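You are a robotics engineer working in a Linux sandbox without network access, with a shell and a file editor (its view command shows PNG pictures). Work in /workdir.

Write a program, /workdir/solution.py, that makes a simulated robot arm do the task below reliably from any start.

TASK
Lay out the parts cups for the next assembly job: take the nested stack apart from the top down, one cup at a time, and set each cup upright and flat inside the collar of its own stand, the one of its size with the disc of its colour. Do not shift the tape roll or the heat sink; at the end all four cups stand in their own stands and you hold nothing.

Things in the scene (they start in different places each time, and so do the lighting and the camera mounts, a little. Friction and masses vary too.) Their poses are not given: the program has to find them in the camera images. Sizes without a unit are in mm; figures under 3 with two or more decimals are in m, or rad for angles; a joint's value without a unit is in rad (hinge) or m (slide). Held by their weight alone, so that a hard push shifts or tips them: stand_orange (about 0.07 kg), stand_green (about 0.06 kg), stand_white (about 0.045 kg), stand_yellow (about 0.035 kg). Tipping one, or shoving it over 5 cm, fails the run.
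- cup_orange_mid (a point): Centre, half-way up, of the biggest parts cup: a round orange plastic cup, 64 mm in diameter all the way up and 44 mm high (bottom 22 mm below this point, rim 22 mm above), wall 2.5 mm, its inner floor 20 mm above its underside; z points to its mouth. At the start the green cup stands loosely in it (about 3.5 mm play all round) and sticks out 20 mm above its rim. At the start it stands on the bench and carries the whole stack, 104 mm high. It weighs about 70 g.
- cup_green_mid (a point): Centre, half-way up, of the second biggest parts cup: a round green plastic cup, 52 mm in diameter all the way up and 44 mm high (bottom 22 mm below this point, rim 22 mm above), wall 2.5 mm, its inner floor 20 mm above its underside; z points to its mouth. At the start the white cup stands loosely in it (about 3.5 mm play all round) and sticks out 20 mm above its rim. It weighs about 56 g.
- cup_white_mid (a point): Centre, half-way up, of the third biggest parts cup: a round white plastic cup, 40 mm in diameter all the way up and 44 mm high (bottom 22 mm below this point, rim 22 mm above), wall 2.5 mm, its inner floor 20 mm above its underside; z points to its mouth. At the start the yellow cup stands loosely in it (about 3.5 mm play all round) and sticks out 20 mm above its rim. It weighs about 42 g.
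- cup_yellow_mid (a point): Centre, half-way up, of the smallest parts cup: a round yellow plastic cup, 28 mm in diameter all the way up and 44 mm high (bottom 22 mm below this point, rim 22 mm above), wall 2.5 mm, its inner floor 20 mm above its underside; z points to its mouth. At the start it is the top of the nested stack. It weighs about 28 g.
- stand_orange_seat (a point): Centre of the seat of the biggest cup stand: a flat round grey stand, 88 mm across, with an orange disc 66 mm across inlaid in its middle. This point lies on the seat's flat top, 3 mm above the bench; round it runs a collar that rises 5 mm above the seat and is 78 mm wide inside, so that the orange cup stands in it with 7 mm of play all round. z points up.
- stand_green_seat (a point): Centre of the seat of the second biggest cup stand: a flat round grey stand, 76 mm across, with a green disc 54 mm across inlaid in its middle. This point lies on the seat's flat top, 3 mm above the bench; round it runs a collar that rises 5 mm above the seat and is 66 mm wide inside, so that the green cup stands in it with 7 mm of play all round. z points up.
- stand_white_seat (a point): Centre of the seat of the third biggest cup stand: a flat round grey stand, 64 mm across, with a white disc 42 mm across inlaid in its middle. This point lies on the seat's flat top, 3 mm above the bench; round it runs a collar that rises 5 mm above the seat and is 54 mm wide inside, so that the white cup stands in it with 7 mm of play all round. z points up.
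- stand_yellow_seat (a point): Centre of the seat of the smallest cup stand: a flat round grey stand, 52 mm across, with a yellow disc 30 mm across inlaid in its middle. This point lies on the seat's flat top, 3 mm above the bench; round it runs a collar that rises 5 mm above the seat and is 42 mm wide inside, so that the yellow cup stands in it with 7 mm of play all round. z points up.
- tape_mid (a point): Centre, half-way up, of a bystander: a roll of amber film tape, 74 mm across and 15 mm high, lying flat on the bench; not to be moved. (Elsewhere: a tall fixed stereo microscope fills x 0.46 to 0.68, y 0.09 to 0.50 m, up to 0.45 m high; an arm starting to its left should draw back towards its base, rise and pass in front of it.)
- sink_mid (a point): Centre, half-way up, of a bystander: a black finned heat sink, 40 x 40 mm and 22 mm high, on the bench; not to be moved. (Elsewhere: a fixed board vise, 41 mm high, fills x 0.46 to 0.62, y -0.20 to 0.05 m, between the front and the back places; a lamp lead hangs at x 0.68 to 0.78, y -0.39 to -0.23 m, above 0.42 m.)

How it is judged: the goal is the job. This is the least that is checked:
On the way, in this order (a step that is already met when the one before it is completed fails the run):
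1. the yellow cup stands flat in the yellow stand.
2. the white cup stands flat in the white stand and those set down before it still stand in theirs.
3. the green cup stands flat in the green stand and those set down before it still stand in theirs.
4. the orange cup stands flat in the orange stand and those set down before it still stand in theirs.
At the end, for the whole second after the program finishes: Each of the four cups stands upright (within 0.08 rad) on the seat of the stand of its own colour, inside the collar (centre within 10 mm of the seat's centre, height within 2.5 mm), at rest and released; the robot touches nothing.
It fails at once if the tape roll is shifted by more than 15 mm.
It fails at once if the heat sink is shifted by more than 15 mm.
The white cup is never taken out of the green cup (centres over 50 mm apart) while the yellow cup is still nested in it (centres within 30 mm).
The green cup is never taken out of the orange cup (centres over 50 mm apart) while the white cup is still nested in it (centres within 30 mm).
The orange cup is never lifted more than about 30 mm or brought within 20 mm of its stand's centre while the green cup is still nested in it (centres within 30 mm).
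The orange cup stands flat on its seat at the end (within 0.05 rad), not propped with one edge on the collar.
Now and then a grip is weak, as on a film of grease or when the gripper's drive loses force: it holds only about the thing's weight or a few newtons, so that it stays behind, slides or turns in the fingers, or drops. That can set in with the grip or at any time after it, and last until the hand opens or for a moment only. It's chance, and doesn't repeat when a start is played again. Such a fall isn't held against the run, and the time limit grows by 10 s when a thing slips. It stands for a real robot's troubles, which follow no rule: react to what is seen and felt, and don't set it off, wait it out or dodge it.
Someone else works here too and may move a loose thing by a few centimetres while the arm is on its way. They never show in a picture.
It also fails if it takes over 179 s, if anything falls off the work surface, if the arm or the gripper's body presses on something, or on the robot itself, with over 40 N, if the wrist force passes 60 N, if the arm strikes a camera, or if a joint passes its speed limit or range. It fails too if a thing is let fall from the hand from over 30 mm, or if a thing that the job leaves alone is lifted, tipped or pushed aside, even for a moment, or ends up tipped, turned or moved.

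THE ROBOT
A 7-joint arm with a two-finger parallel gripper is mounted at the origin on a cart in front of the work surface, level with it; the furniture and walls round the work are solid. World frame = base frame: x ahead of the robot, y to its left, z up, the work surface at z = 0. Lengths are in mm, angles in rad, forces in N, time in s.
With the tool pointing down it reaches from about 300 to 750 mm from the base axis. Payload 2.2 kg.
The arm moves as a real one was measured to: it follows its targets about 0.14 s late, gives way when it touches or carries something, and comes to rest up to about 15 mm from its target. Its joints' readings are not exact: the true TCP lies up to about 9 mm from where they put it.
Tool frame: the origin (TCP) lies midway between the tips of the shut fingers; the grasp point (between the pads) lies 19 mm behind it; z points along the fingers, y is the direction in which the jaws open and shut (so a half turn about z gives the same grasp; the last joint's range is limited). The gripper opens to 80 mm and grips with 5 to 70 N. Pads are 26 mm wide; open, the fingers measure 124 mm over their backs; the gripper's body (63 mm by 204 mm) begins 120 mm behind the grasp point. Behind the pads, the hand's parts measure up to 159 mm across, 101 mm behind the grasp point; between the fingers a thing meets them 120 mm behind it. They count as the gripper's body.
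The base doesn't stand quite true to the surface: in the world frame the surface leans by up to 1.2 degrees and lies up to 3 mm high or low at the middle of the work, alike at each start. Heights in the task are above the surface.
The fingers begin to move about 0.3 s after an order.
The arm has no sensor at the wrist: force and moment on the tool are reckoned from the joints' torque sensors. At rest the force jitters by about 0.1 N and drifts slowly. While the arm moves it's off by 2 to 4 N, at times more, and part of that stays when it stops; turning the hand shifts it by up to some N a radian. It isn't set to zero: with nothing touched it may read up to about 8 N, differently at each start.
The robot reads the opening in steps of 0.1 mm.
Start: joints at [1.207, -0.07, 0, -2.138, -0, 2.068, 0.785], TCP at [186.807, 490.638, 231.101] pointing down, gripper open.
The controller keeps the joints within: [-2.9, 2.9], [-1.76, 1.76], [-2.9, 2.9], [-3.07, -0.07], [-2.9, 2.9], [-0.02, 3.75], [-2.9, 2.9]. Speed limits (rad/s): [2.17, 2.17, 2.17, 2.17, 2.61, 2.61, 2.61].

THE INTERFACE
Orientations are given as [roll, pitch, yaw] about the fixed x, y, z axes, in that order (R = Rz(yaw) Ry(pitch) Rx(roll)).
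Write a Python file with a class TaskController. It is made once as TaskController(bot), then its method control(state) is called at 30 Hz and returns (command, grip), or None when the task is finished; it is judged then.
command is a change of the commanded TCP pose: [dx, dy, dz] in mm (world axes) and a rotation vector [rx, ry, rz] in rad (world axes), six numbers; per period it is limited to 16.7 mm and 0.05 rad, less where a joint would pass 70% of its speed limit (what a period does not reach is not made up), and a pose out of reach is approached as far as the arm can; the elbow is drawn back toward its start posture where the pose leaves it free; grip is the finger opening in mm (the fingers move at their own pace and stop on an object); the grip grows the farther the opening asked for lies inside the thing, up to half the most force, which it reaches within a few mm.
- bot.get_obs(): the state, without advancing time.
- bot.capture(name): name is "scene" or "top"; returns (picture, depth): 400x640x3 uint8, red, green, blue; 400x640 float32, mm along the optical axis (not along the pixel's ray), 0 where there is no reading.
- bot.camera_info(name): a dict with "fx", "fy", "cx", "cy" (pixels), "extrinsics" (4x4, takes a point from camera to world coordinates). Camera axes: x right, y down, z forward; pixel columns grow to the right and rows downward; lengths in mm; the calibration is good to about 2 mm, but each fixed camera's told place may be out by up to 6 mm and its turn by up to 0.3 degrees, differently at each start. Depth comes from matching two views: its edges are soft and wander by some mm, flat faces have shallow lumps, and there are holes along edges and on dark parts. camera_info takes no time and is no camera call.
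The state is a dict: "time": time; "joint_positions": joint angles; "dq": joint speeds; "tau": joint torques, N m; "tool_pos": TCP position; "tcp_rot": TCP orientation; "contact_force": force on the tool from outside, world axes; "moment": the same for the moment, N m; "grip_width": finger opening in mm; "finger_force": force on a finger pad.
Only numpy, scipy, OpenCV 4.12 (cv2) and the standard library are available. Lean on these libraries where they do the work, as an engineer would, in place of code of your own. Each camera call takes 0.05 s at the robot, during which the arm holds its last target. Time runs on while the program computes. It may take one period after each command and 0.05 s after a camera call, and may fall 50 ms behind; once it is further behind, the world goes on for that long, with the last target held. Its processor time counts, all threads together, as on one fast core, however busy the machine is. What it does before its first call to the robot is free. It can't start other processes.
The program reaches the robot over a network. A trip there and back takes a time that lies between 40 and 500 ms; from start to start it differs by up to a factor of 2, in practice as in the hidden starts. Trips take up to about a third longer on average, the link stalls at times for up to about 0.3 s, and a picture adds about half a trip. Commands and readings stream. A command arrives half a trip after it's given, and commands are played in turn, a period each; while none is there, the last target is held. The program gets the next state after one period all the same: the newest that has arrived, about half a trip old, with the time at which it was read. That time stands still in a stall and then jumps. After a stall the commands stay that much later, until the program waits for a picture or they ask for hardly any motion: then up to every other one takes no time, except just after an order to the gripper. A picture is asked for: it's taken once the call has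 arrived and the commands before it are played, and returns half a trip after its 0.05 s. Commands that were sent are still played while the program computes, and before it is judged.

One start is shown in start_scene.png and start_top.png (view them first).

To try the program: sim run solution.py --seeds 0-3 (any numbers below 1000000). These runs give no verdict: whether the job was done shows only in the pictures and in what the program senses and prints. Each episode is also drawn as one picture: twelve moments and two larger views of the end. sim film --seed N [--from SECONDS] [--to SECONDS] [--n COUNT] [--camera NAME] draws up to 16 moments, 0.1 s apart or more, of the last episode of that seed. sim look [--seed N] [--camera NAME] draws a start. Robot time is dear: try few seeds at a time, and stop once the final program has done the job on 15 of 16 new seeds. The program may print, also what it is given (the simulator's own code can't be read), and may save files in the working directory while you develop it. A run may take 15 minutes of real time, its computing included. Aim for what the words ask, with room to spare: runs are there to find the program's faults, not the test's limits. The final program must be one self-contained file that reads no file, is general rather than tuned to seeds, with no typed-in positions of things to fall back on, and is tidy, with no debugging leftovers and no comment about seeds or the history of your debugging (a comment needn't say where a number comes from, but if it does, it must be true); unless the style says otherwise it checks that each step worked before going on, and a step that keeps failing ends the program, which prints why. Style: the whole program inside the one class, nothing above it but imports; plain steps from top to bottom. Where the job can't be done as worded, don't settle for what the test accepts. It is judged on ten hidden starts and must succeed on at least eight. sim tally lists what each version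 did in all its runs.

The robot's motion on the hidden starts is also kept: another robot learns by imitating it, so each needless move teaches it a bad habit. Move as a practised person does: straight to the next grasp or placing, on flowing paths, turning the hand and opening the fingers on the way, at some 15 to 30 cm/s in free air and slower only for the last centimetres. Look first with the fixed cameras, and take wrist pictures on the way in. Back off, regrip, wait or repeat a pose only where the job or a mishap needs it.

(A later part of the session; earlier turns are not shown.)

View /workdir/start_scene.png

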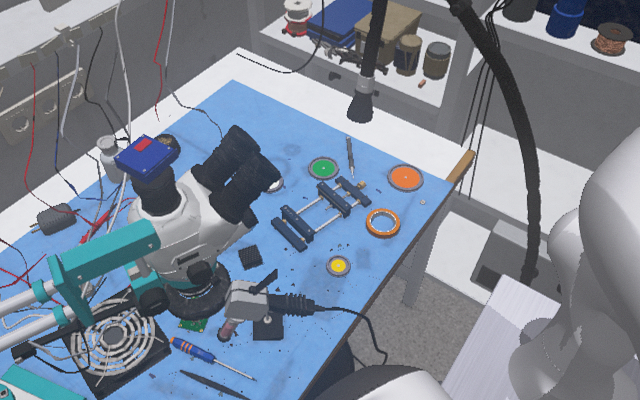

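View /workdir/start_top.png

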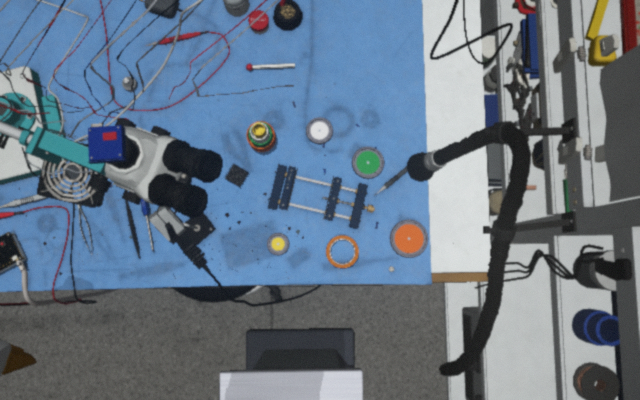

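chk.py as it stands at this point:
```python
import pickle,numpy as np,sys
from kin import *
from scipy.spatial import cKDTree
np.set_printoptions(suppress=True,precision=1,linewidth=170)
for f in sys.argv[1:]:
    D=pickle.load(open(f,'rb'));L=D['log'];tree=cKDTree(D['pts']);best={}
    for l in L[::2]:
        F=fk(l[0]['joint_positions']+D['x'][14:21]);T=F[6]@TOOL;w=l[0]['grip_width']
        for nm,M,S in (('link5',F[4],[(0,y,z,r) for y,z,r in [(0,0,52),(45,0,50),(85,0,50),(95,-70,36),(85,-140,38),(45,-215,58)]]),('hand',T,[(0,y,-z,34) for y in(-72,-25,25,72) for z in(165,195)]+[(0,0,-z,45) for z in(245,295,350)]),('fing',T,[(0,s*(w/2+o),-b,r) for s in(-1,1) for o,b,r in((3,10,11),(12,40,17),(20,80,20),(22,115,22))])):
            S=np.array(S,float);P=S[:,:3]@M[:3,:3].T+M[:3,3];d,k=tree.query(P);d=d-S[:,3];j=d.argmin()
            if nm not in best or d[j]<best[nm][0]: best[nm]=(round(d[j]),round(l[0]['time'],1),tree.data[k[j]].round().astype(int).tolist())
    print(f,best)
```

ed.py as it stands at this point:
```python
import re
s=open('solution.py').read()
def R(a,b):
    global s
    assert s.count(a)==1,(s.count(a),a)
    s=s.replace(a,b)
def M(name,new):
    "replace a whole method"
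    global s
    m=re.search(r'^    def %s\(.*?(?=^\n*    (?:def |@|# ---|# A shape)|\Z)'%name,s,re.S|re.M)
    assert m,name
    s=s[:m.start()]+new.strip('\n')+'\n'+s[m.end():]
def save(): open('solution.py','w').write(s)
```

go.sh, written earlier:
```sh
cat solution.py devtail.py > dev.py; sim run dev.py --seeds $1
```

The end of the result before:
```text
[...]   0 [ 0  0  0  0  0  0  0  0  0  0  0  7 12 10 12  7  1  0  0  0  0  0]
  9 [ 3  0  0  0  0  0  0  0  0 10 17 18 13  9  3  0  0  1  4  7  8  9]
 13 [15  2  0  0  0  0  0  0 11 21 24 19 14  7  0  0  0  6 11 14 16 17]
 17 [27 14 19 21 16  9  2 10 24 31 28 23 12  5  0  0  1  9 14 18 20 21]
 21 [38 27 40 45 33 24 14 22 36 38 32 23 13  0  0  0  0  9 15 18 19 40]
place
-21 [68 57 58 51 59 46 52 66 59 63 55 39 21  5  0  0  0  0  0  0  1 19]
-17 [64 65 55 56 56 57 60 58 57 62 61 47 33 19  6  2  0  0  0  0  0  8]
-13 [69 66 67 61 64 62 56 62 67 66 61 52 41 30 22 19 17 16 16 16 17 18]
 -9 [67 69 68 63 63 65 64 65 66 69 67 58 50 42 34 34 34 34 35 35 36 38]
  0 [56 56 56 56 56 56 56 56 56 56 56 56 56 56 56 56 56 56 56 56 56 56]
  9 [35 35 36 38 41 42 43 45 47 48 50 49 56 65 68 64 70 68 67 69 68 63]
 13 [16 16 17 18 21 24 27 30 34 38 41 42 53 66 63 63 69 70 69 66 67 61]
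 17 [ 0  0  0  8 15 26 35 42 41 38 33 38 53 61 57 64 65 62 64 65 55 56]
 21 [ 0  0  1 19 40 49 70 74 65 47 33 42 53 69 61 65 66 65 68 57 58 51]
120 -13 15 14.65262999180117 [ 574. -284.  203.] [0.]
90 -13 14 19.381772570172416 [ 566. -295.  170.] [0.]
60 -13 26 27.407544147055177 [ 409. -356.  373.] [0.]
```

```bash
cd /workdir && mkdir -p old/r2 && mv r/* old/r2/ ; sh go.sh 40-43 2>&1 | cut -c1-220; python chk.py r/*
```

```text
seed 40: ran (50.21 s, 0.65 s of it while the program computed)
  peaks (forces smoothed over 0.04 s; joint_speed as a share of its limit): {'wrist_N': 6.27, 'joint_speed': 0.53}
  printed:
    The green cup slipped out of the fingers.
    All four cups stand in their stands.
    r/23136_2653.pkl dq [ 5.9  3.3  2.3  0.3 -0.7 -5.   1.2] bench [-0.4 15.1 -4.4] cpu>.1: [0.96, 0.17, 0.3]
    5.1 reach_for [0] True tcp [ 437.7 -249.9  118.6] ref [ 442.  -253.9  121. ] [105.   0.] w 56.0 0 wwww 
    7.2 grasp [0] True tcp [ 444.7 -254.3   86.4] ref [ 443.4 -255.1   87. ] [105.   0.] w 24.5 35 hwww 
    11.1 set_down [0] True tcp [ 617.9 -186.7   31.6] ref [ 617.  -187.8   29.6] [105.   0.] w 24.5 35 hwww  dz 0.1 dxy [0.9 1. ] slide [0.2 0.2]
    13.8 reach_for [1] True tcp [ 450.4 -254.8   96.8] ref [ 445.5 -255.7  101. ] [105.   0.] w 68.0 0 swww 
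    13.8    verdict 0 seated [1.  0.8]
    15.9 grasp [1] True tcp [ 445.4 -254.8   68.6] ref [ 445.5 -255.3   66.9] [105.   0.] w 36.7 28 shww 
    20.2 set_down [1] True tcp [445.2  29.7  30.3] ref [444.   29.6  28.3] [105.   0.] w 36.5 35 shww  dz -0.1 dxy [1.1 0.1] slide [0. 0.]
    23.4 reach_for [2] True tcp [ 446.2 -252.7   77.6] ref [ 445.2 -254.8   80.9] [105.   0.] w 80.0 0 spww 
    24.9    verdict 1 seated [1.7 1.7]
    25.5 grasp [2] True tcp [ 445.3 -254.8   47.1] ref [ 445.  -255.1   46.9] [105.   0.] w 48.3 35 sshw 
    26.3 set_down [2] False tcp [ 448.6 -253.9   69.3] ref [ 483.  -226.8   98.2] [107.   0.] w 39.8 0 sshw  dz 36.2 dxy [-244.3 -183.5] slide [0. 0.]
    27.6 reach_for [2] True tcp [ 446.3 -253.3   80.1] ref [ 444.8 -255.3   80.9] [120.   0.] w 80.0 0 ssww 
    29.8 grasp [2] True tcp [ 446.2 -256.7   47.9] ref [ 444.9 -255.8   46.8] [120.   0.] w 47.0 35 sshw 
    34.4 set_down [2] True tcp [694.  -72.5  34.1] ref [693.9 -71.4  32.1] [120.   0.] w 46.9 35 sshw  dz 0.2 dxy [ 0.1 -1.1] slide [0. 0.]
    37.6 reach_for [3] True tcp [ 448.8 -254.7   56.5] ref [ 446.1 -254.7   60.9] [90. 21.] w 80.0 0 sspw 
    39.2    verdict 2 seated [-0.1 -1.4]
    39.6 grasp [3] True tcp [ 444.7 -253.7   20.9] ref [ 446.2 -255.    20.6] [90. 21.] w 59.7 35 sssh 
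    45.0 set_down [3] True tcp [689.5  63.8  27.4] ref [689.1  62.9  25.4] [-45.  21.] w 59.6 35 sssh  dz 1.3 dxy [0.4 0.9] slide [0. 0.]
    48.8 step_aside [] None tcp [558.4 -15.6  83.7] ref [555. -15.  90.] [-45. -21.] w 80.0 0 ssss 
    48.8 check_placed [3] None tcp [558.4 -15.6  83.7] ref [555. -15.  90.] [-45. -21.] w 80.0 0 ssss 
    48.8    verdict 3 seated [0.3 1.7]
seed 41: ran (47.59 s, 0.31 s of it while the program computed)
  peaks (forces smoothed over 0.04 s; joint_speed as a share of its limit): {'wrist_N': 7.27, 'joint_speed': 0.51}; upsets: ['stand_yellow was moved 15 mm at 8.9 s']
  printed:
    All four cups stand in their stands.
    r/23061_2654.pkl dq [ 5.7  3.2  0.8 -0.1 -0.9 -4.6  1.3] bench [ 0.1 14.9 -3.9] cpu>.1: [0.75, 0.16]
    5.5 reach_for [0] True tcp [ 453.8 -267.7  118.3] ref [ 457.2 -271.7  121.5] [105.   0.] w 56.0 0 wwww 
    7.8 grasp [0] True tcp [ 461.5 -269.3   86. ] ref [ 459.1 -270.6   87.6] [105.   0.] w 24.6 35 hwww 
    10.6    !! scene 5 stand yellow True [[3, -3, 82, 48]] [  2.1 -15.1]
    13.0 set_down [0] True tcp [691.  -86.5  31.8] ref [690.3 -86.   29.8] [120.   0.] w 24.6 35 hwww  dz 0.2 dxy [ 0.7 -0.5] slide [0. 0.]
    16.3 reach_for [1] True tcp [ 465.5 -274.5   97.7] ref [ 461.1 -272.9  101.5] [120.   0.] w 68.0 0 pwww 
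    18.0    verdict 0 seated [ 1.  -1.4]
    18.5 grasp [1] True tcp [ 461.1 -271.1   69.2] ref [ 461.5 -272.3   67.5] [120.   0.] w 36.4 35 shww 
    20.8    !! scene 9 robot finger False [[0, -9, 43, 91]] [0. 0.]
    22.6 set_down [1] True tcp [ 612.1 -181.7   34.5] ref [ 611.7 -181.1   32.5] [120.   0.] w 36.4 35 shww  dz 0.1 dxy [ 0.4 -0.7] slide [0.2 0.2]
    25.4 reach_for [2] True tcp [ 465.1 -272.3   77.3] ref [ 462.5 -269.7   81.5] [105.  15.] w 80.0 0 spww 
    27.1    verdict 1 seated [ 2.4 -0.5]
    27.6 grasp [2] True tcp [ 462.1 -269.9   52.2] ref [ 462.5 -269.8   50.9] [105.  15.] w 48.8 33 sshw 
    33.4 set_down [2] True tcp [690.5  58.2  38.2] ref [689.8  55.7  36.2] [-45.  15.] w 48.6 35 sshw  dz 0.8 dxy [0.6 2.5] slide [0. 0.]
    33.8    verdict 2 seated [-0.2  6. ]
    37.1 reach_for [3] True tcp [ 466.6 -269.    56.6] ref [ 461.  -269.6   61.5] [-45.   0.] w 80.0 0 sssw 
    39.4 grasp [3] True tcp [ 460.4 -269.    16.8] ref [ 461.3 -269.7   16.4] [-45.   0.] w 61.7 35 sssh 
    44.0 set_down [3] True tcp [447.7  31.1  18.3] ref [446.3  30.8  16.3] [-45.   0.] w 61.7 35 sssh  dz -0.3 dxy [1.5 0.3] slide [-0.  0.]
    46.1 check_placed [3] None tcp [450.1  29.3  72. ] ref [446.3  30.8  76.3] [-45.   0.] w 80.0 0 ssss 
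    46.1    verdict 3 seated [1.8 0.5]
seed 42: ran (48.4 s, 0.83 s of it while the program computed)
  peaks (forces smoothed over 0.04 s; joint_speed as a share of its limit): {'wrist_N': 9.05, 'joint_speed': 0.47}
  printed:
    The orange cup slipped out of the fingers.
    All four cups stand in their stands.
    r/23118_2656.pkl dq [ 6.1  3.5  2.   0.5 -0.7 -4.7  1.4] bench [ 0.2 14.  -4.6] cpu>.1: [0.91, 0.17]
    5.5 reach_for [0] True tcp [ 617.6 -174.8  118.1] ref [ 618.  -177.3  123.7] [120.   0.] w 56.0 0 wwww 
    7.8 grasp [0] True tcp [ 616.7 -176.3   88.4] ref [ 615.1 -175.6   89.6] [120.   0.] w 24.4 35 hwww 
    12.1 set_down [0] True tcp [ 451.7 -271.5   29.6] ref [ 451.4 -271.3   27.6] [120.   0.] w 24.4 35 hwww  dz 0.2 dxy [ 0.3 -0.2] slide [0.1 0.1]
    14.9 reach_for [1] True tcp [ 614.5 -169.8   97.8] ref [ 616.8 -175.4  103.5] [120.   0.] w 68.0 0 swww 
    14.9    verdict 0 seated [0.7 0.4]
    17.1 grasp [1] True tcp [ 615.5 -175.9   70.4] ref [ 615.9 -175.3   69.5] [120.   0.] w 36.8 35 shww 
    20.9 set_down [1] True tcp [684.9 -75.8  33.9] ref [684.4 -74.8  31.9] [120.   0.] w 36.8 35 shww  dz 0.3 dxy [ 0.5 -1. ] slide [0. 0.]
    23.8 reach_for [2] True tcp [ 623.7 -175.7   77.8] ref [ 617.1 -175.7   83.5] [90. 21.] w 80.0 0 spww 
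    25.9 grasp [2] True tcp [ 615.8 -176.3   56.3] ref [ 617.  -176.    54.2] [90. 21.] w 47.9 35 sphw 
    30.4 set_down [2] True tcp [679.3  67.2  39.4] ref [677.9  64.3  37.4] [-45.  21.] w 47.9 35 sphw  dz 0.4 dxy [1.4 2.9] slide [0. 0.]
    30.8    verdict 1 seated [ 1.  -0.3]
    33.4 reach_for [3] True tcp [ 622.4 -176.1   58.2] ref [ 616.5 -176.1   63.6] [-60.   0.] w 80.0 0 sspw 
    35.2    verdict 2 seated [-0.   2.2]
    35.5 grasp [3] True tcp [ 616.  -175.7   19.3] ref [ 616.7 -176.4   18.5] [-60.   0.] w 61.8 35 sssh 
    36.5 set_down [3] False tcp [ 619.2 -176.    53.4] ref [ 584.1 -138.3   95.2] [-60.   0.] w 50.6 0 sssh  dz 34.4 dxy [ 175.2 -201.6] slide [0. 0.]
    37.8 reach_for [3] True tcp [ 612.8 -170.7   60.6] ref [ 616.9 -176.1   63.5] [-60.   0.] w 80.0 0 sssw 
    40.1 grasp [3] True tcp [ 617.3 -179.3   19.6] ref [ 616.1 -177.8   18.5] [-60.   0.] w 59.9 35 sssh 
    44.7 set_down [3] True tcp [447.3  23.2  19. ] ref [445.4  23.   17. ] [-60.   0.] w 59.9 35 sssh  dz -0.4 dxy [1.9 0.2] slide [-0.  0.]
    46.9 check_placed [3] None tcp [448.1  22.2  72.8] ref [445.4  23.   77. ] [-60.   0.] w 80.0 0 ssss 
    46.9    verdict 3 seated [1.8 0.4]
seed 43: ran (43.01 s, 0.41 s of it while the program computed)
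  peaks (forces smoothed over 0.04 s; joint_speed as a share of its limit): {'wrist_N': 6.8, 'joint_speed': 0.5}
  printed:
    All four cups stand in their stands.
    r/23062_2657.pkl dq [ 7.4  3.6  3.  -0.  -0.5 -5.1  1.1] bench [ 0.1 14.7 -3.6] cpu>.1: [0.68, 0.18]
    5.0 reach_for [0] True tcp [ 611.1 -175.5  117.8] ref [ 611.5 -178.5  123.3] [120.   0.] w 56.0 0 wwww 
    7.1 grasp [0] True tcp [ 611.7 -181.3   87.8] ref [ 609.5 -180.2   89.3] [120.   0.] w 24.8 35 hwww 
    11.3 set_down [0] True tcp [443.8  18.7  27.2] ref [442.4  18.6  25.2] [120.   0.] w 24.7 35 hwww  dz -0.0 dxy [1.4 0.1] slide [0. 0.]
    14.3 reach_for [1] True tcp [ 606.  -177.1   98.8] ref [ 611.7 -183.2  103.3] [120.  15.] w 68.0 0 swww 
    14.3    verdict 0 seated [1.1 0.7]
    16.3 grasp [1] True tcp [ 611.4 -182.3   74. ] ref [ 611.1 -182.3   72.6] [120.  15.] w 36.2 35 shww 
    21.5 set_down [1] True tcp [685.   56.9  37.7] ref [686.1  54.4  35.7] [-60.  15.] w 36.2 35 shww  dz 0.5 dxy [-1.1  2.5] slide [0. 0.]
    24.6 reach_for [2] True tcp [ 618.2 -182.5   79.5] ref [ 611.9 -183.1   83.2] [-60.   0.] w 80.0 0 spww 
    26.1    verdict 1 seated [-4.7  0.4]
    26.6 grasp [2] True tcp [ 612.1 -182.1   50.9] ref [ 611.9 -183.    49.2] [-60.   0.] w 48.7 33 sshw 
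    30.4 set_down [2] True tcp [ 447.5 -250.1   32. ] ref [ 446.7 -250.    30. ] [-60.   0.] w 48.7 35 sshw  dz 0.2 dxy [ 0.8 -0.1] slide [-0.1  0.1]
    33.0 reach_for [3] True tcp [ 609.8 -176.8   57.1] ref [ 612.  -182.3   63.2] [-60.   0.] w 80.0 0 sssw 
    33.0    verdict 2 seated [0.9 0.6]
    35.0 grasp [3] True tcp [ 612.5 -183.6   19.6] ref [ 611.9 -182.7   18.2] [-60.   0.] w 61.8 35 sssh 
    38.8 set_down [3] True tcp [691.8 -73.9  23.7] ref [691.3 -73.1  21.7] [-60.   0.] w 61.8 35 sssh  dz 0.4 dxy [ 0.5 -0.8] slide [0. 0.]
    41.5 step_aside [] None tcp [608.5 -39.7 117.7] ref [605. -40. 125.] [-60. -21.] w 80.0 0 ssss 
    41.5 check_placed [3] None tcp [608.5 -39.7 117.7] ref [605. -40. 125.] [-60. -21.] w 80.0 0 ssss 
    41.5    verdict 3 seated [ 1.3 -0.3]
seed 40 drawn, picture: /workdir/pics/film_44_40.png
seed 41 drawn, picture: /workdir/pics/film_44_41.png
seed 42 drawn, picture: /workdir/pics/film_44_42.png
seed 43 drawn, picture: /workdir/pics/film_44_43.png
4 run
r/23061_2654.pkl {'link5': (27, 33.2, [569, 118, 371]), 'hand': (22, 32.3, [818, -8, 433]), 'fing': (13, 24.8, [560, -269, 123])}
r/23062_2657.pkl {'link5': (10, 41.0, [515, 139, 371]), 'hand': (22, 34.8, [581, -272, 183]), 'fing': (18, 34.7, [567, -257, 134])}
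r/23118_2656.pkl {'link5': (17, 27.4, [570, 118, 372]), 'hand': (23, 33.0, [680, -230, 420]), 'fing': (20, 35.4, [564, -176, 16])}
r/23136_2653.pkl {'link5': (12, 47.8, [536, 125, 370]), 'hand': (27, 12.8, [680, -230, 420]), 'fing': (10, 13.2, [573, -254, 132])}
mv: cannot stat 'r/*': No such file or directory
```

```bash
cd /workdir && cat ob.py ob2.py sh.py
```

View /workdir/pics/film_44_41.png

```text
import pickle,numpy as np,sys,cv2
D=pickle.load(open(sys.argv[1],'rb'));T=[]
flt=sys.argv[2].split(',') if len(sys.argv)>2 else None
for k,t,nm,col,r,m,d,px in D['obs']:
    if flt and nm not in flt: continue
    if r is None and m[0][3]<25: continue
    if len(sys.argv)>3 and not float(sys.argv[3])<t<float(sys.argv[4]): continue
    c=np.vstack(px).mean(0).round();n=71 if nm=='robot' else 45;S=189/n
    o=cv2.resize(cv2.getRectSubPix(D['shots'][k][1],(n,n),tuple(c))[...,::-1],(189,189),interpolation=cv2.INTER_CUBIC)
    for p in px:
        h=cv2.convexHull(((p-c)*S+94).astype('f4'))[:,0]
        if nm=='robot': cv2.polylines(o,[h.astype('i4')],True,(255,0,255))
        else:
            for q in h[::2]: cv2.circle(o,tuple(int(x) for x in q.round()),1,(255,0,255),-1)
    cv2.putText(o,'%d %s %s %s'%(k,nm,col[:2],r),(2,12),0,.42,(255,255,255),1);cv2.putText(o,'%s %.0f'%(m[-1],np.linalg.norm(d)),(2,184),0,.42,(0,255,255),1);T.append(o)
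T=T[:80]
while len(T)%10: T.append(T[0]*0)
cv2.imwrite('o.png',np.vstack([np.hstack(T[i:i+10]) for i in range(0,len(T),10)]))
import pickle,numpy as np,sys,cv2
T=[]
for f in sys.argv[2:]:
  D=pickle.load(open(f,'rb'))
  for k,t,nm,col,r,m,d,px in D['obs']:
    if not eval(sys.argv[1]) or m[0][3]<15: continue
    c=np.vstack(px).mean(0).round();n=45;S=189/n
    o=cv2.resize(cv2.getRectSubPix(D['shots'][k][1],(n,n),tuple(c))[...,::-1],(189,189),interpolation=cv2.INTER_CUBIC)
    for p in px:
        h=cv2.convexHull(((p-c)*S+94).astype('f4'))[:,0]
        for q in h[::2]: cv2.circle(o,tuple(int(x) for x in q.round()),1,(255,0,255),-1)
    cv2.putText(o,'%s:%d %s %s'%(f[-8:-4],k,nm,r),(2,12),0,.42,(0,0,255),1);cv2.putText(o,'%s %.0f'%(m[-1],np.linalg.norm(d)),(2,184),0,.42,(0,255,255),1);T.append(o)
T=T[:90]
while len(T)%10: T.append(T[0]*0)
cv2.imwrite('o.png',np.vstack([np.hstack(T[i:i+10]) for i in range(0,len(T),10)]))
import pickle,numpy as np,sys,cv2
D=pickle.load(open(sys.argv[1],'rb'));T=[]
for k,(n,im,d,I,st) in enumerate(D['shots']):
    if not float(sys.argv[2])<st['time']<float(sys.argv[3]): continue
    p=st['tool_pos'] if len(sys.argv)<5 else eval(sys.argv[4]);W=120 if len(sys.argv)<6 else int(sys.argv[5])
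    X=np.linalg.inv(I['extrinsics'])@np.r_[p,1];c=X[:2]/X[2]*I['fx']+[I['cx'],I['cy']]
    o=cv2.resize(cv2.getRectSubPix(im,(W,W),tuple(c.round()))[...,::-1],(380,380),interpolation=cv2.INTER_CUBIC);cv2.putText(o,'%d %s %.1f'%(k,n,st['time']),(2,15),0,.6,(0,0,255),2);T.append(o)
while len(T)%5: T.append(T[0]*0)
cv2.imwrite('o.png',np.vstack([np.hstack(T[i:i+5]) for i in range(0,len(T),5)]))
```

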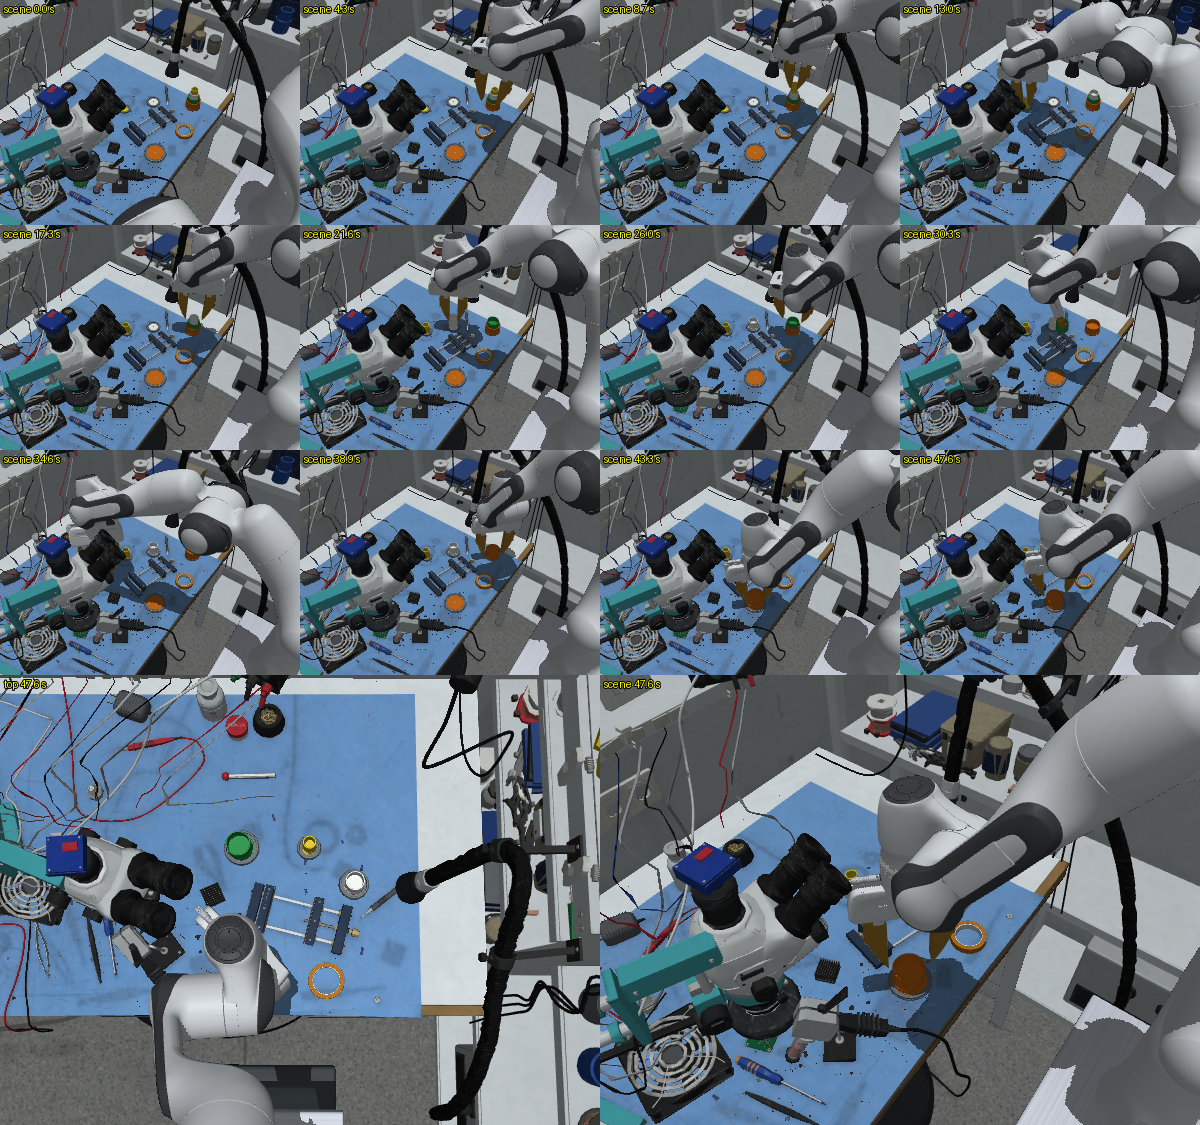

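```bash
cd /workdir && python ob.py r/23061_2654.pkl
```

View /workdir/o.png

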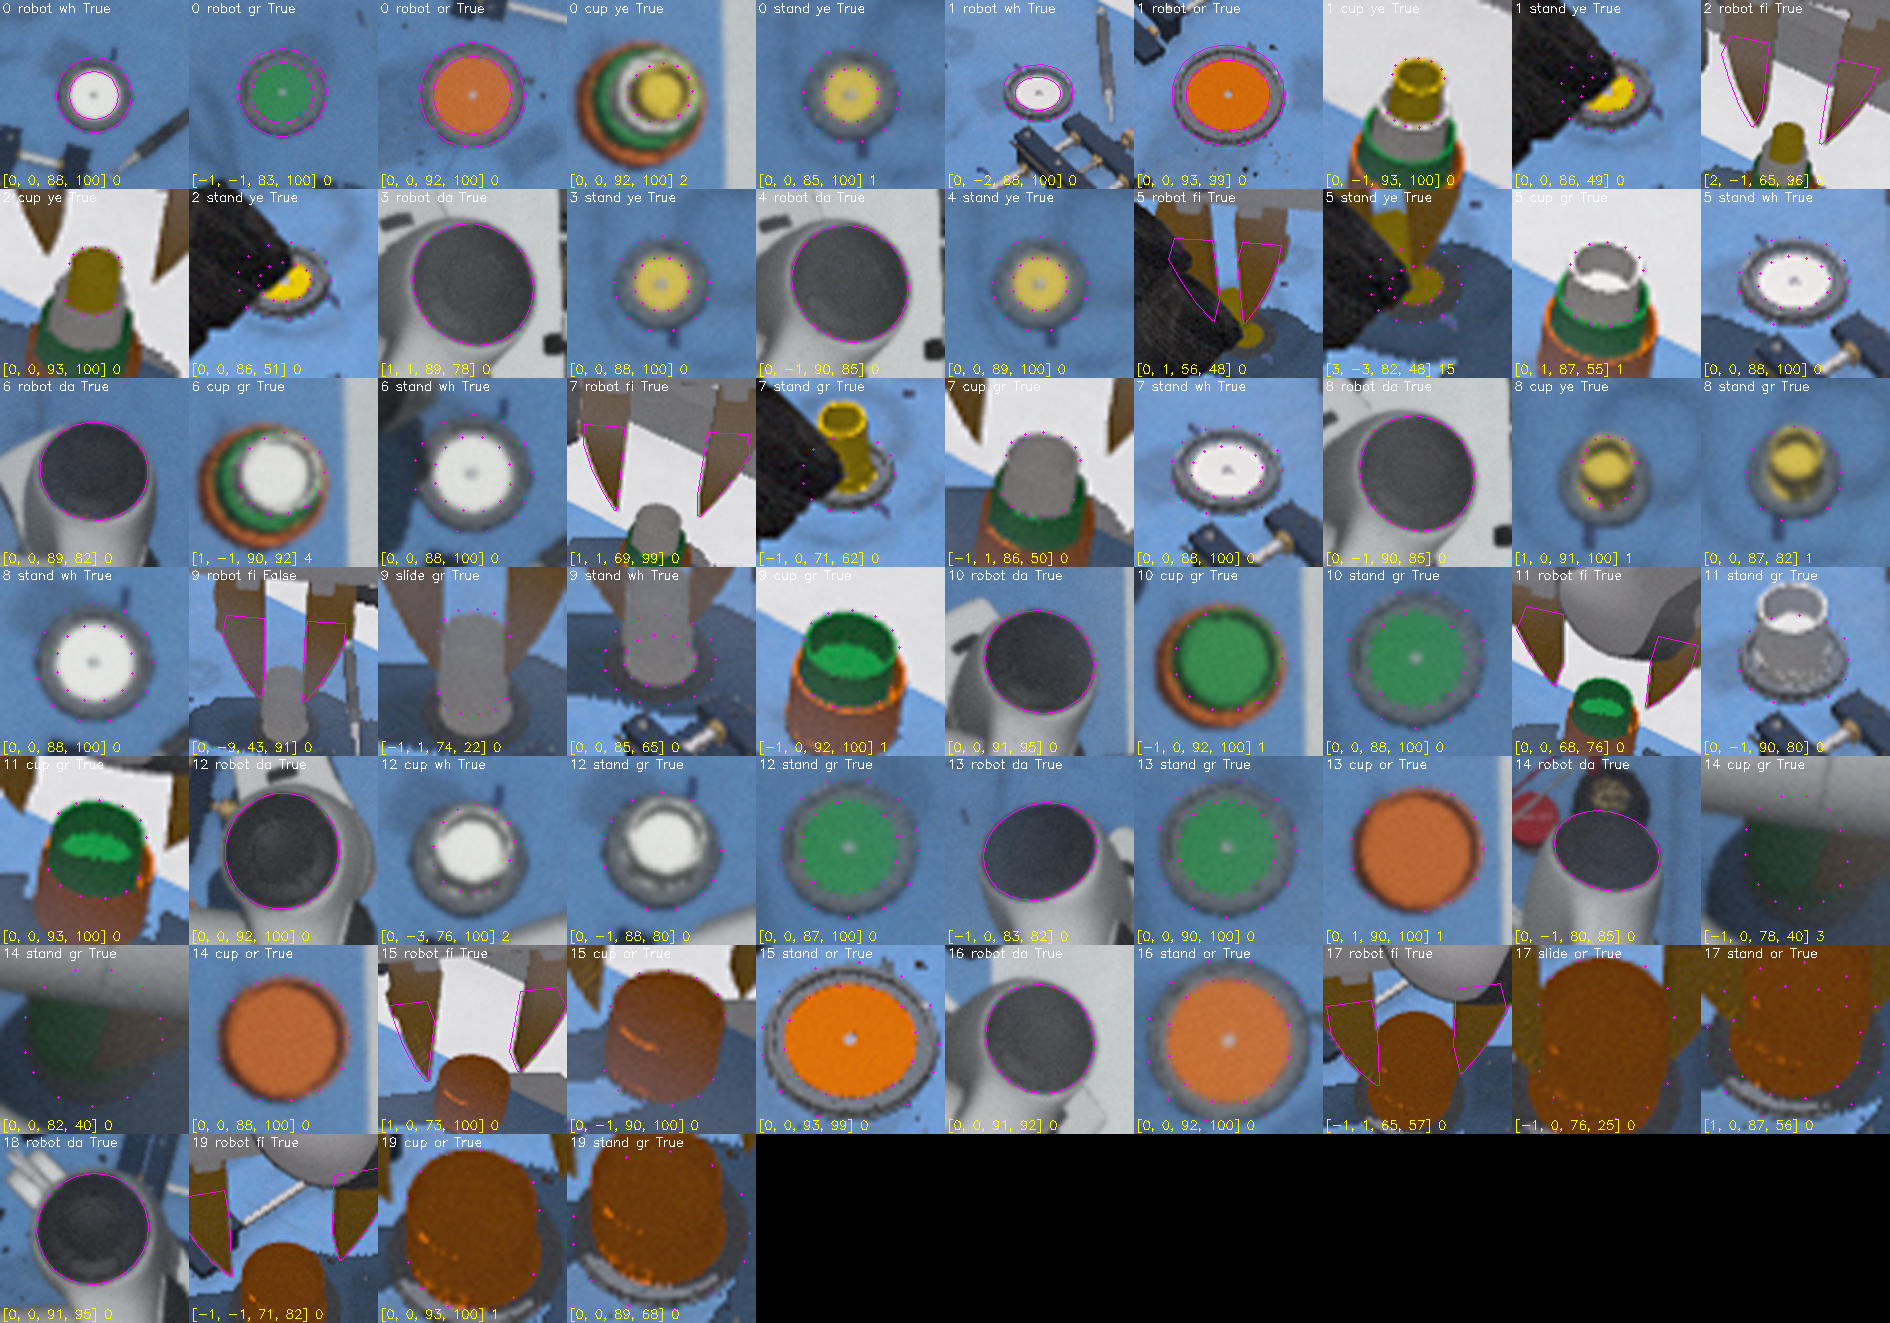

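```bash
cd /workdir && cat > e9.py <<'EOF'
from ed import *
import ed
M('release','''
    def release(self, i):
        """Let go. A cup that came down to seat height is confirmed by a later look, any other at once."""
        base = self.held_base(self.x, i, self.hand(self.x, self.state["joint_positions"]))
        yield from self.let_go(i)
        self.forget(self.CUP[i], base[:2], 2.5)
        self.level[i], self.status[i] = self.SEAT, "placed"
        if self.touched_high:
            yield from self.check_placed(i)
''')
R('''        yield from self.move_fingers(diameter - 17, lambda width: width < diameter - 12 or self.state["finger_force"] > 25)
''','''        yield from self.move_fingers(diameter - 17, lambda: self.state["finger_force"] > 25
                                     or self.state["grip_width"] < diameter - 12)
''')
R('''lambda width: self.state["finger_force"] < 1)''','''lambda: self.state["finger_force"] < 1)''')
R('''        yield from self.move_fingers(wide, lambda width: width > wide - 10)
        if self.state["grip_width"] < wide - 10:
''','''        if not (yield from self.move_fingers(wide, lambda: self.state["grip_width"] > wide - 10)):
''')
M('move_fingers','''
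    def move_fingers(self, opening, done):
        """Order an opening and wait a while for done(); the wait is used for a look from above."""
        self.opening, self.steering = opening, False
        yield
        self.look("top")
        for _ in range(50):
            if done():
                break
            yield
        self.steering = True
        self.expect_descent(False)
        return done()
''')
R('''        fits = [self.match(self.outlines(view, shape, self.finger_shape(self.x, view)), 5) for view in self.views.values()]
''','''        fits = [self.match(self.outlines(view, shape, self.finger_shape(self.x, view)), 5)
                for view in self.views.values()]
''')
R('''        end = middle + axis * self.CUP_HEIGHT / 2 + 0.3 * radius * self.CIRCLE[:, :2] @ [[axis[1], -axis[0], 0], [0, 0, 1]]
''','''        upright_circle = self.CIRCLE[:, :2] @ [[axis[1], -axis[0], 0], [0, 0, 1]]
        end = middle + axis * self.CUP_HEIGHT / 2 + 0.3 * radius * upright_circle
''')
R('''        cost = 0.3 * intrusion + 0.8 * np.sin(poses[:, 3] - np.arctan2(sight[1], sight[0])) ** 2 + 1.5 * abs(poses[:, 4])
        return cost.reshape(len(leans), -1)''','''        poor_view = np.sin(poses[:, 3] - np.arctan2(sight[1], sight[0])) ** 2
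        return (0.3 * intrusion + 0.8 * poor_view + 1.5 * abs(poses[:, 4])).reshape(len(leans), -1)''')
R('''        for bow, rise in ((0, 0), (0, 35), (35, 0), (-35, 0), (35, 35), (-35, 35), (70, 35), (-70, 35), (0, 80), (0, 150)):
''','''        for bow, rise in self.DETOURS:
''')
R('''    TRIES = 7
''','''    # A route's bow to the side and its extra rise, in the order in which they are tried.
    DETOURS = ((0, 0), (0, 35), (35, 0), (-35, 0), (35, 35), (-35, 35), (70, 35), (-70, 35), (0, 80), (0, 150))
    TRIES = 7
''')
R('''        points = self.cylinder([0, 0, -self.CUP_HEIGHT / 2], self.RADII[i], self.CUP_HEIGHT) @ [[0, 0, 1], [s, -c, 0], [c, s, 0]]
''','''        upright = self.cylinder([0, 0, -self.CUP_HEIGHT / 2], self.RADII[i], self.CUP_HEIGHT)
        points = upright @ [[0, 0, 1], [s, -c, 0], [c, s, 0]]
''')
R('''        points = points[(height > 14) & ~stack & ~robot & (abs(points - [500, -100, 300]) < [400, 450, 330]).all(axis=1)]
''','''        within_reach = (abs(points - [500, -100, 300]) < [400, 450, 330]).all(axis=1)
        points = points[(height > 14) & within_reach & ~stack & ~robot]
''')
R('''        self.views = {}
''','''        self.views = {}  # each camera's last picture
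''')
R('''    def recognise(self, i):''','''    def recognise(self, i):''')
R('''    def find_again(self, i):''','''    # ------------------------------------------------------------------ mishaps

    def find_again(self, i):''')
R('''    def approach(self, hover''','''    # ------------------------------------------------------------------ getting a view

    def approach(self, hover''')
save()
EOF
python e9.py; awk 'length>120{print FILENAME":"FNR": "length}' solution.py; python -m pyflakes solution.py; for m in $(grep -oP '(?<=def )\w+' solution.py) $(grep -oP '^    \K[A-Z_, ]+(?= =)' solution.py | tr ',' ' '); do c=$(grep -c "\b$m\b" solution.py); [ $c -lt 2 ] && echo unused $m; done; wc -l solution.py; sh go.sh 44-47 2>&1 | cut -c1-200 | grep -v "reach_for.*True"; python chk.py r/*
```

```text
unused __init__
unused control
1104 solution.py
seed 44: ran (48.75 s, 0.27 s of it while the program computed)
  peaks (forces smoothed over 0.04 s; joint_speed as a share of its limit): {'wrist_N': 7.9, 'joint_speed': 0.53}
  printed:
    All four cups stand in their stands.
    r/23474_2945.pkl dq [ 6.3  4.1  2.4  0.4 -0.4 -4.6  1.2] bench [-0.  15.6 -3.7] cpu>.1: [0.91, 0.21, 0.19]
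    7.6 grasp [0] True tcp [ 456.1 -248.9   87.1] ref [ 453.4 -249.5   87.2] [105.   0.] w 24.7 34 hwww 
    12.0 set_down [0] True tcp [434.5  22.6  28.7] ref [434.   22.1  26.7] [105.   0.] w 24.6 35 hwww  dz -0.3 dxy [0.6 0.5] slide [0. 0.]
    15.4    verdict 0 seated [0.8 0.3]
    17.5 grasp [1] True tcp [ 456.8 -251.8   73.1] ref [ 455.4 -251.5   71.8] [105.  21.] w 36.2 35 shww 
    24.6 set_down [1] True tcp [679.7  62.4  38.8] ref [678.2  64.   36.8] [-60.  21.] w 33.5 35 shww  dz 0.4 dxy [ 1.4 -1.6] slide [0. 0.]
    30.1    verdict 1 seated [ 1.9 -0.2]
    30.6 grasp [2] True tcp [ 456.7 -251.2   48.3] ref [ 457.3 -251.8   47.1] [-60.   0.] w 47.9 27 sshw 
    34.6 set_down [2] True tcp [ 620.9 -172.8   35.1] ref [ 620.8 -172.    33.1] [-60.   0.] w 46.9 35 sshw  dz 1.5 dxy [ 0.1 -0.8] slide [-0.3  0.3]
    37.4    verdict 2 seated [0.1 0.6]
    39.6 grasp [3] True tcp [ 458.8 -250.4   16.6] ref [ 459.4 -251.2   16.1] [-60.   0.] w 60.0 35 sssh 
    44.3 set_down [3] True tcp [693.5 -70.9  22.5] ref [693.3 -70.1  20.5] [-60.   0.] w 60.0 35 sssh  dz 0.2 dxy [ 0.2 -0.8] slide [0. 0.]
    47.4 step_aside [] None tcp [609.3 -64.6  82.7] ref [605. -65.  90.] [-60. -21.] w 80.0 0 ssss 
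    47.4 check_placed [3] None tcp [609.3 -64.6  82.7] ref [605. -65.  90.] [-60. -21.] w 80.0 0 ssss 
    47.4    verdict 3 seated [ 0.2 -0.7]
seed 45: ran (42.52 s, 0.57 s of it while the program computed)
  peaks (forces smoothed over 0.04 s; joint_speed as a share of its limit): {'wrist_N': 9.11, 'joint_speed': 0.54}
  printed:
    All four cups stand in their stands.
    r/23429_2944.pkl dq [ 6.8  3.1  2.8  0.4 -0.5 -4.8  1.2] bench [-0.1 15.  -4.9] cpu>.1: [0.82, 0.16, 0.26, 0.18, 0.16]
    7.2 grasp [0] True tcp [ 623.4 -180.1   88.2] ref [ 621.  -179.1   89.5] [105.   0.] w 24.7 35 hwww 
    11.0 set_down [0] True tcp [ 456.7 -256.2   29.4] ref [ 456.1 -256.    27.4] [105.   0.] w 24.7 35 hwww  dz 0.3 dxy [ 0.6 -0.2] slide [0. 0.]
    13.7    verdict 0 seated [ 0.8 -0.4]
    15.7 grasp [1] True tcp [ 620.2 -180.    70.4] ref [ 620.8 -179.3   69.4] [120.   0.] w 36.5 35 shww 
    20.2 set_down [1] True tcp [441.3  26.2  30.9] ref [440.1  25.9  28.9] [120.   0.] w 34.6 35 shww  dz 1.1 dxy [1.2 0.3] slide [0.2 0.1]
    25.2 grasp [2] True tcp [ 619.7 -180.5   54.8] ref [ 619.4 -179.9   54.1] [90. 21.] w 46.1 35 sphw 
    29.6 set_down [2] True tcp [687.   64.1  40.5] ref [684.4  61.6  38.5] [-45.  21.] w 44.8 36 sphw  dz 2.9 dxy [2.6 2.5] slide [0. 0.]
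    34.1    verdict 1 seated [1.1 0.8]
    34.1    verdict 2 seated [0.2 3. ]
    34.5 grasp [3] True tcp [ 618.4 -180.1   19.2] ref [ 618.7 -180.4   18.4] [-60.   0.] w 60.2 35 sssh 
    38.2 set_down [3] True tcp [690.1 -70.5  23. ] ref [689.9 -70.6  21. ] [-60.   0.] w 60.2 35 sssh  dz 0.3 dxy [0.1 0. ] slide [-0.1  0.1]
    41.0 step_aside [] None tcp [583.6 -67.1  82.5] ref [580. -65.  90.] [-60. -21.] w 80.0 0 ssss 
    41.0 check_placed [3] None tcp [583.6 -67.1  82.5] ref [580. -65.  90.] [-60. -21.] w 80.0 0 ssss 
    41.0    verdict 3 seated [0.3 0.6]
seed 46: ran (50.55 s, 0.69 s of it while the program computed)
  peaks (forces smoothed over 0.04 s; joint_speed as a share of its limit): {'wrist_N': 7.7, 'joint_speed': 0.51}
  printed:
    The yellow cup slipped out of the fingers.
    All four cups stand in their stands.
    r/23482_2946.pkl dq [ 6.5  3.3  1.9 -0.2 -0.5 -4.   1.2] bench [-0.2 14.7 -4.3] cpu>.1: [0.72, 0.21]
    7.5 grasp [0] True tcp [692.  -70.9  89.6] ref [690.6 -70.6  89.9] [120.   0.] w 24.2 35 hwww 
    8.3 set_down [0] False tcp [692.9 -71.  114.7] ref [639.8 -52.4 134.8] [120.   0.] w 14.8 0 hwww  dz 86.2 dxy [244.9 -87.4] slide [0. 0.]
    9.7    !! scene 5 robot finger False [[-1, -1, 45, 75]] [0. 0.]
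    11.9 grasp [0] True tcp [691.6 -69.6  91.1] ref [691.5 -69.6  89.9] [120.   0.] w 22.4 35 hwww 
    16.3 set_down [0] True tcp [449.1  16.8  30.2] ref [448.1  16.7  28.2] [120.   0.] w 22.3 35 hwww  dz -0.2 dxy [1.1 0.2] slide [0. 0.]
    22.0 grasp [1] True tcp [694.5 -71.7  71.1] ref [693.7 -71.3  69.7] [120.   0.] w 35.9 26 phww 
    24.9    verdict 0 seated [ 1.6 -0.6]
    26.5 set_down [1] True tcp [ 443.5 -269.8   31.4] ref [ 443.  -270.    29.4] [120.   0.] w 34.8 35 shww  dz 0.2 dxy [0.5 0.2] slide [0. 0.]
    29.2    verdict 1 seated [ 1.1 -2.2]
    32.7 grasp [2] True tcp [692.5 -69.3  54.3] ref [691.8 -69.6  53.5] [135. -17.] w 46.7 35 sshw 
    38.0 set_down [2] True tcp [691.1  50.   36.8] ref [691.8  50.5  34.8] [135. -17.] w 46.5 35 sshw  dz 0.1 dxy [-0.7 -0.5] slide [0. 0.]
    43.0 grasp [3] True tcp [695.5 -68.9  20.2] ref [693.6 -69.6  18.8] [135.   0.] w 59.9 35 ssph 
    46.9 set_down [3] True tcp [ 620.1 -187.8   23.6] ref [ 620.2 -188.8   21.6] [105.   0.] w 59.9 35 ssph  dz 0.8 dxy [-0.1  1. ] slide [0. 0.]
    47.4    verdict 2 seated [0.2 0.4]
    49.1 check_placed [3] None tcp [ 623.1 -189.3   77.8] ref [ 620.2 -188.8   81.6] [105.   0.] w 80.0 0 ssss 
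    49.1    verdict 3 seated [0.3 1.1]
seed 47: ran (47.18 s, 0.75 s of it while the program computed)
  peaks (forces smoothed over 0.04 s; joint_speed as a share of its limit): {'wrist_N': 6.85, 'joint_speed': 0.55}
  printed:
    All four cups stand in their stands.
    r/23466_2948.pkl dq [ 6.9  3.   2.3 -0.1 -1.3 -5.3  1.2] bench [ 0.1 14.9 -4.5] cpu>.1: [0.9, 0.22, 0.23, 0.4]
    7.5 grasp [0] True tcp [691.9 -76.5  89.8] ref [689.2 -76.1  90.3] [120.   0.] w 24.3 35 hwww 
    11.4 set_down [0] True tcp [ 617.6 -177.4   32.6] ref [ 616.7 -176.9   30.6] [120.   0.] w 24.3 35 hwww  dz 0.5 dxy [ 0.9 -0.4] slide [-0.1 -0.1]
    13.9    verdict 0 seated [1.1 0.4]
    16.2 grasp [1] True tcp [691.2 -76.   71.3] ref [691.2 -75.8  70.2] [120.   0.] w 36.8 35 shww 
    20.5 set_down [1] True tcp [444.9  30.9  31.6] ref [443.4  30.8  29.6] [120.   0.] w 34.3 35 shww  dz 1.7 dxy [1.5 0. ] slide [0. 0.]
    26.1 grasp [2] True tcp [690.9 -77.4  51. ] ref [691.1 -77.8  50.1] [120.   0.] w 47.1 35 sphw 
    30.9 set_down [2] True tcp [ 447.  -255.8   31.4] ref [ 446.6 -255.9   29.4] [120.   0.] w 47.0 35 sphw  dz 0.2 dxy [0.5 0.2] slide [-0. -0.]
    31.3    verdict 1 seated [1.7 1.7]
    33.5    verdict 2 seated [ 1.  -0.1]
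    36.9 grasp [3] True tcp [691.5 -79.3  23.4] ref [691.7 -78.7  22.9] [135. -17.] w 60.0 35 sssh 
    42.2 set_down [3] True tcp [691.3  54.4  26. ] ref [692.  55.  24.] [135. -17.] w 60.0 35 sssh  dz 0.2 dxy [-0.7 -0.6] slide [0. 0.]
    45.8 step_aside [] None tcp [508.   37.9  84.4] ref [505.  35.  90.] [135.   0.] w 80.0 0 ssss 
    45.8 check_placed [3] None tcp [508.   37.9  84.4] ref [505.  35.  90.] [135.   0.] w 80.0 0 ssss 
    45.8    verdict 3 seated [0.4 0.2]
seed 44 drawn, picture: /workdir/pics/film_48_44.png
seed 45 drawn, picture: /workdir/pics/film_48_45.png
seed 46 drawn, picture: /workdir/pics/film_48_46.png
seed 47 drawn, picture: /workdir/pics/film_48_47.png
4 run
r/23061_2654.pkl {'link5': (27, 33.2, [569, 118, 371]), 'hand': (22, 32.3, [818, -8, 433]), 'fing': (13, 24.8, [560, -269, 123])}
r/23062_2657.pkl {'link5': (10, 41.0, [515, 139, 371]), 'hand': (22, 34.8, [581, -272, 183]), 'fing': (18, 34.7, [567, -257, 134])}
r/23118_2656.pkl {'link5': (17, 27.4, [570, 118, 372]), 'hand': (23, 33.0, [680, -230, 420]), 'fing': (20, 35.4, [564, -176, 16])}
r/23136_2653.pkl {'link5': (12, 47.8, [536, 125, 370]), 'hand': (27, 12.8, [680, -230, 420]), 'fing': (10, 13.2, [573, -254, 132])}
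r/23429_2944.pkl {'link5': (17, 40.2, [542, 111, 352]), 'hand': (18, 32.1, [680, -230, 420]), 'fing': (23, 8.6, [579, -258, 135])}
r/23466_2948.pkl {'link5': (15, 45.1, [468, 153, 362]), 'hand': (14, 38.8, [680, -230, 460]), 'fing': (32, 43.6, [776, 95, 34])}
r/23474_2945.pkl {'link5': (6, 46.5, [545, 111, 356]), 'hand': (20, 21.6, [680, -230, 440]), 'fing': (30, 27.1, [558, -101, 43])}
r/23482_2946.pkl {'link5': (32, 19.1, [489, 136, 356]), 'hand': (17, 34.9, [680, -230, 460]), 'fing': (21, 39.6, [774, 92, 71])}
```

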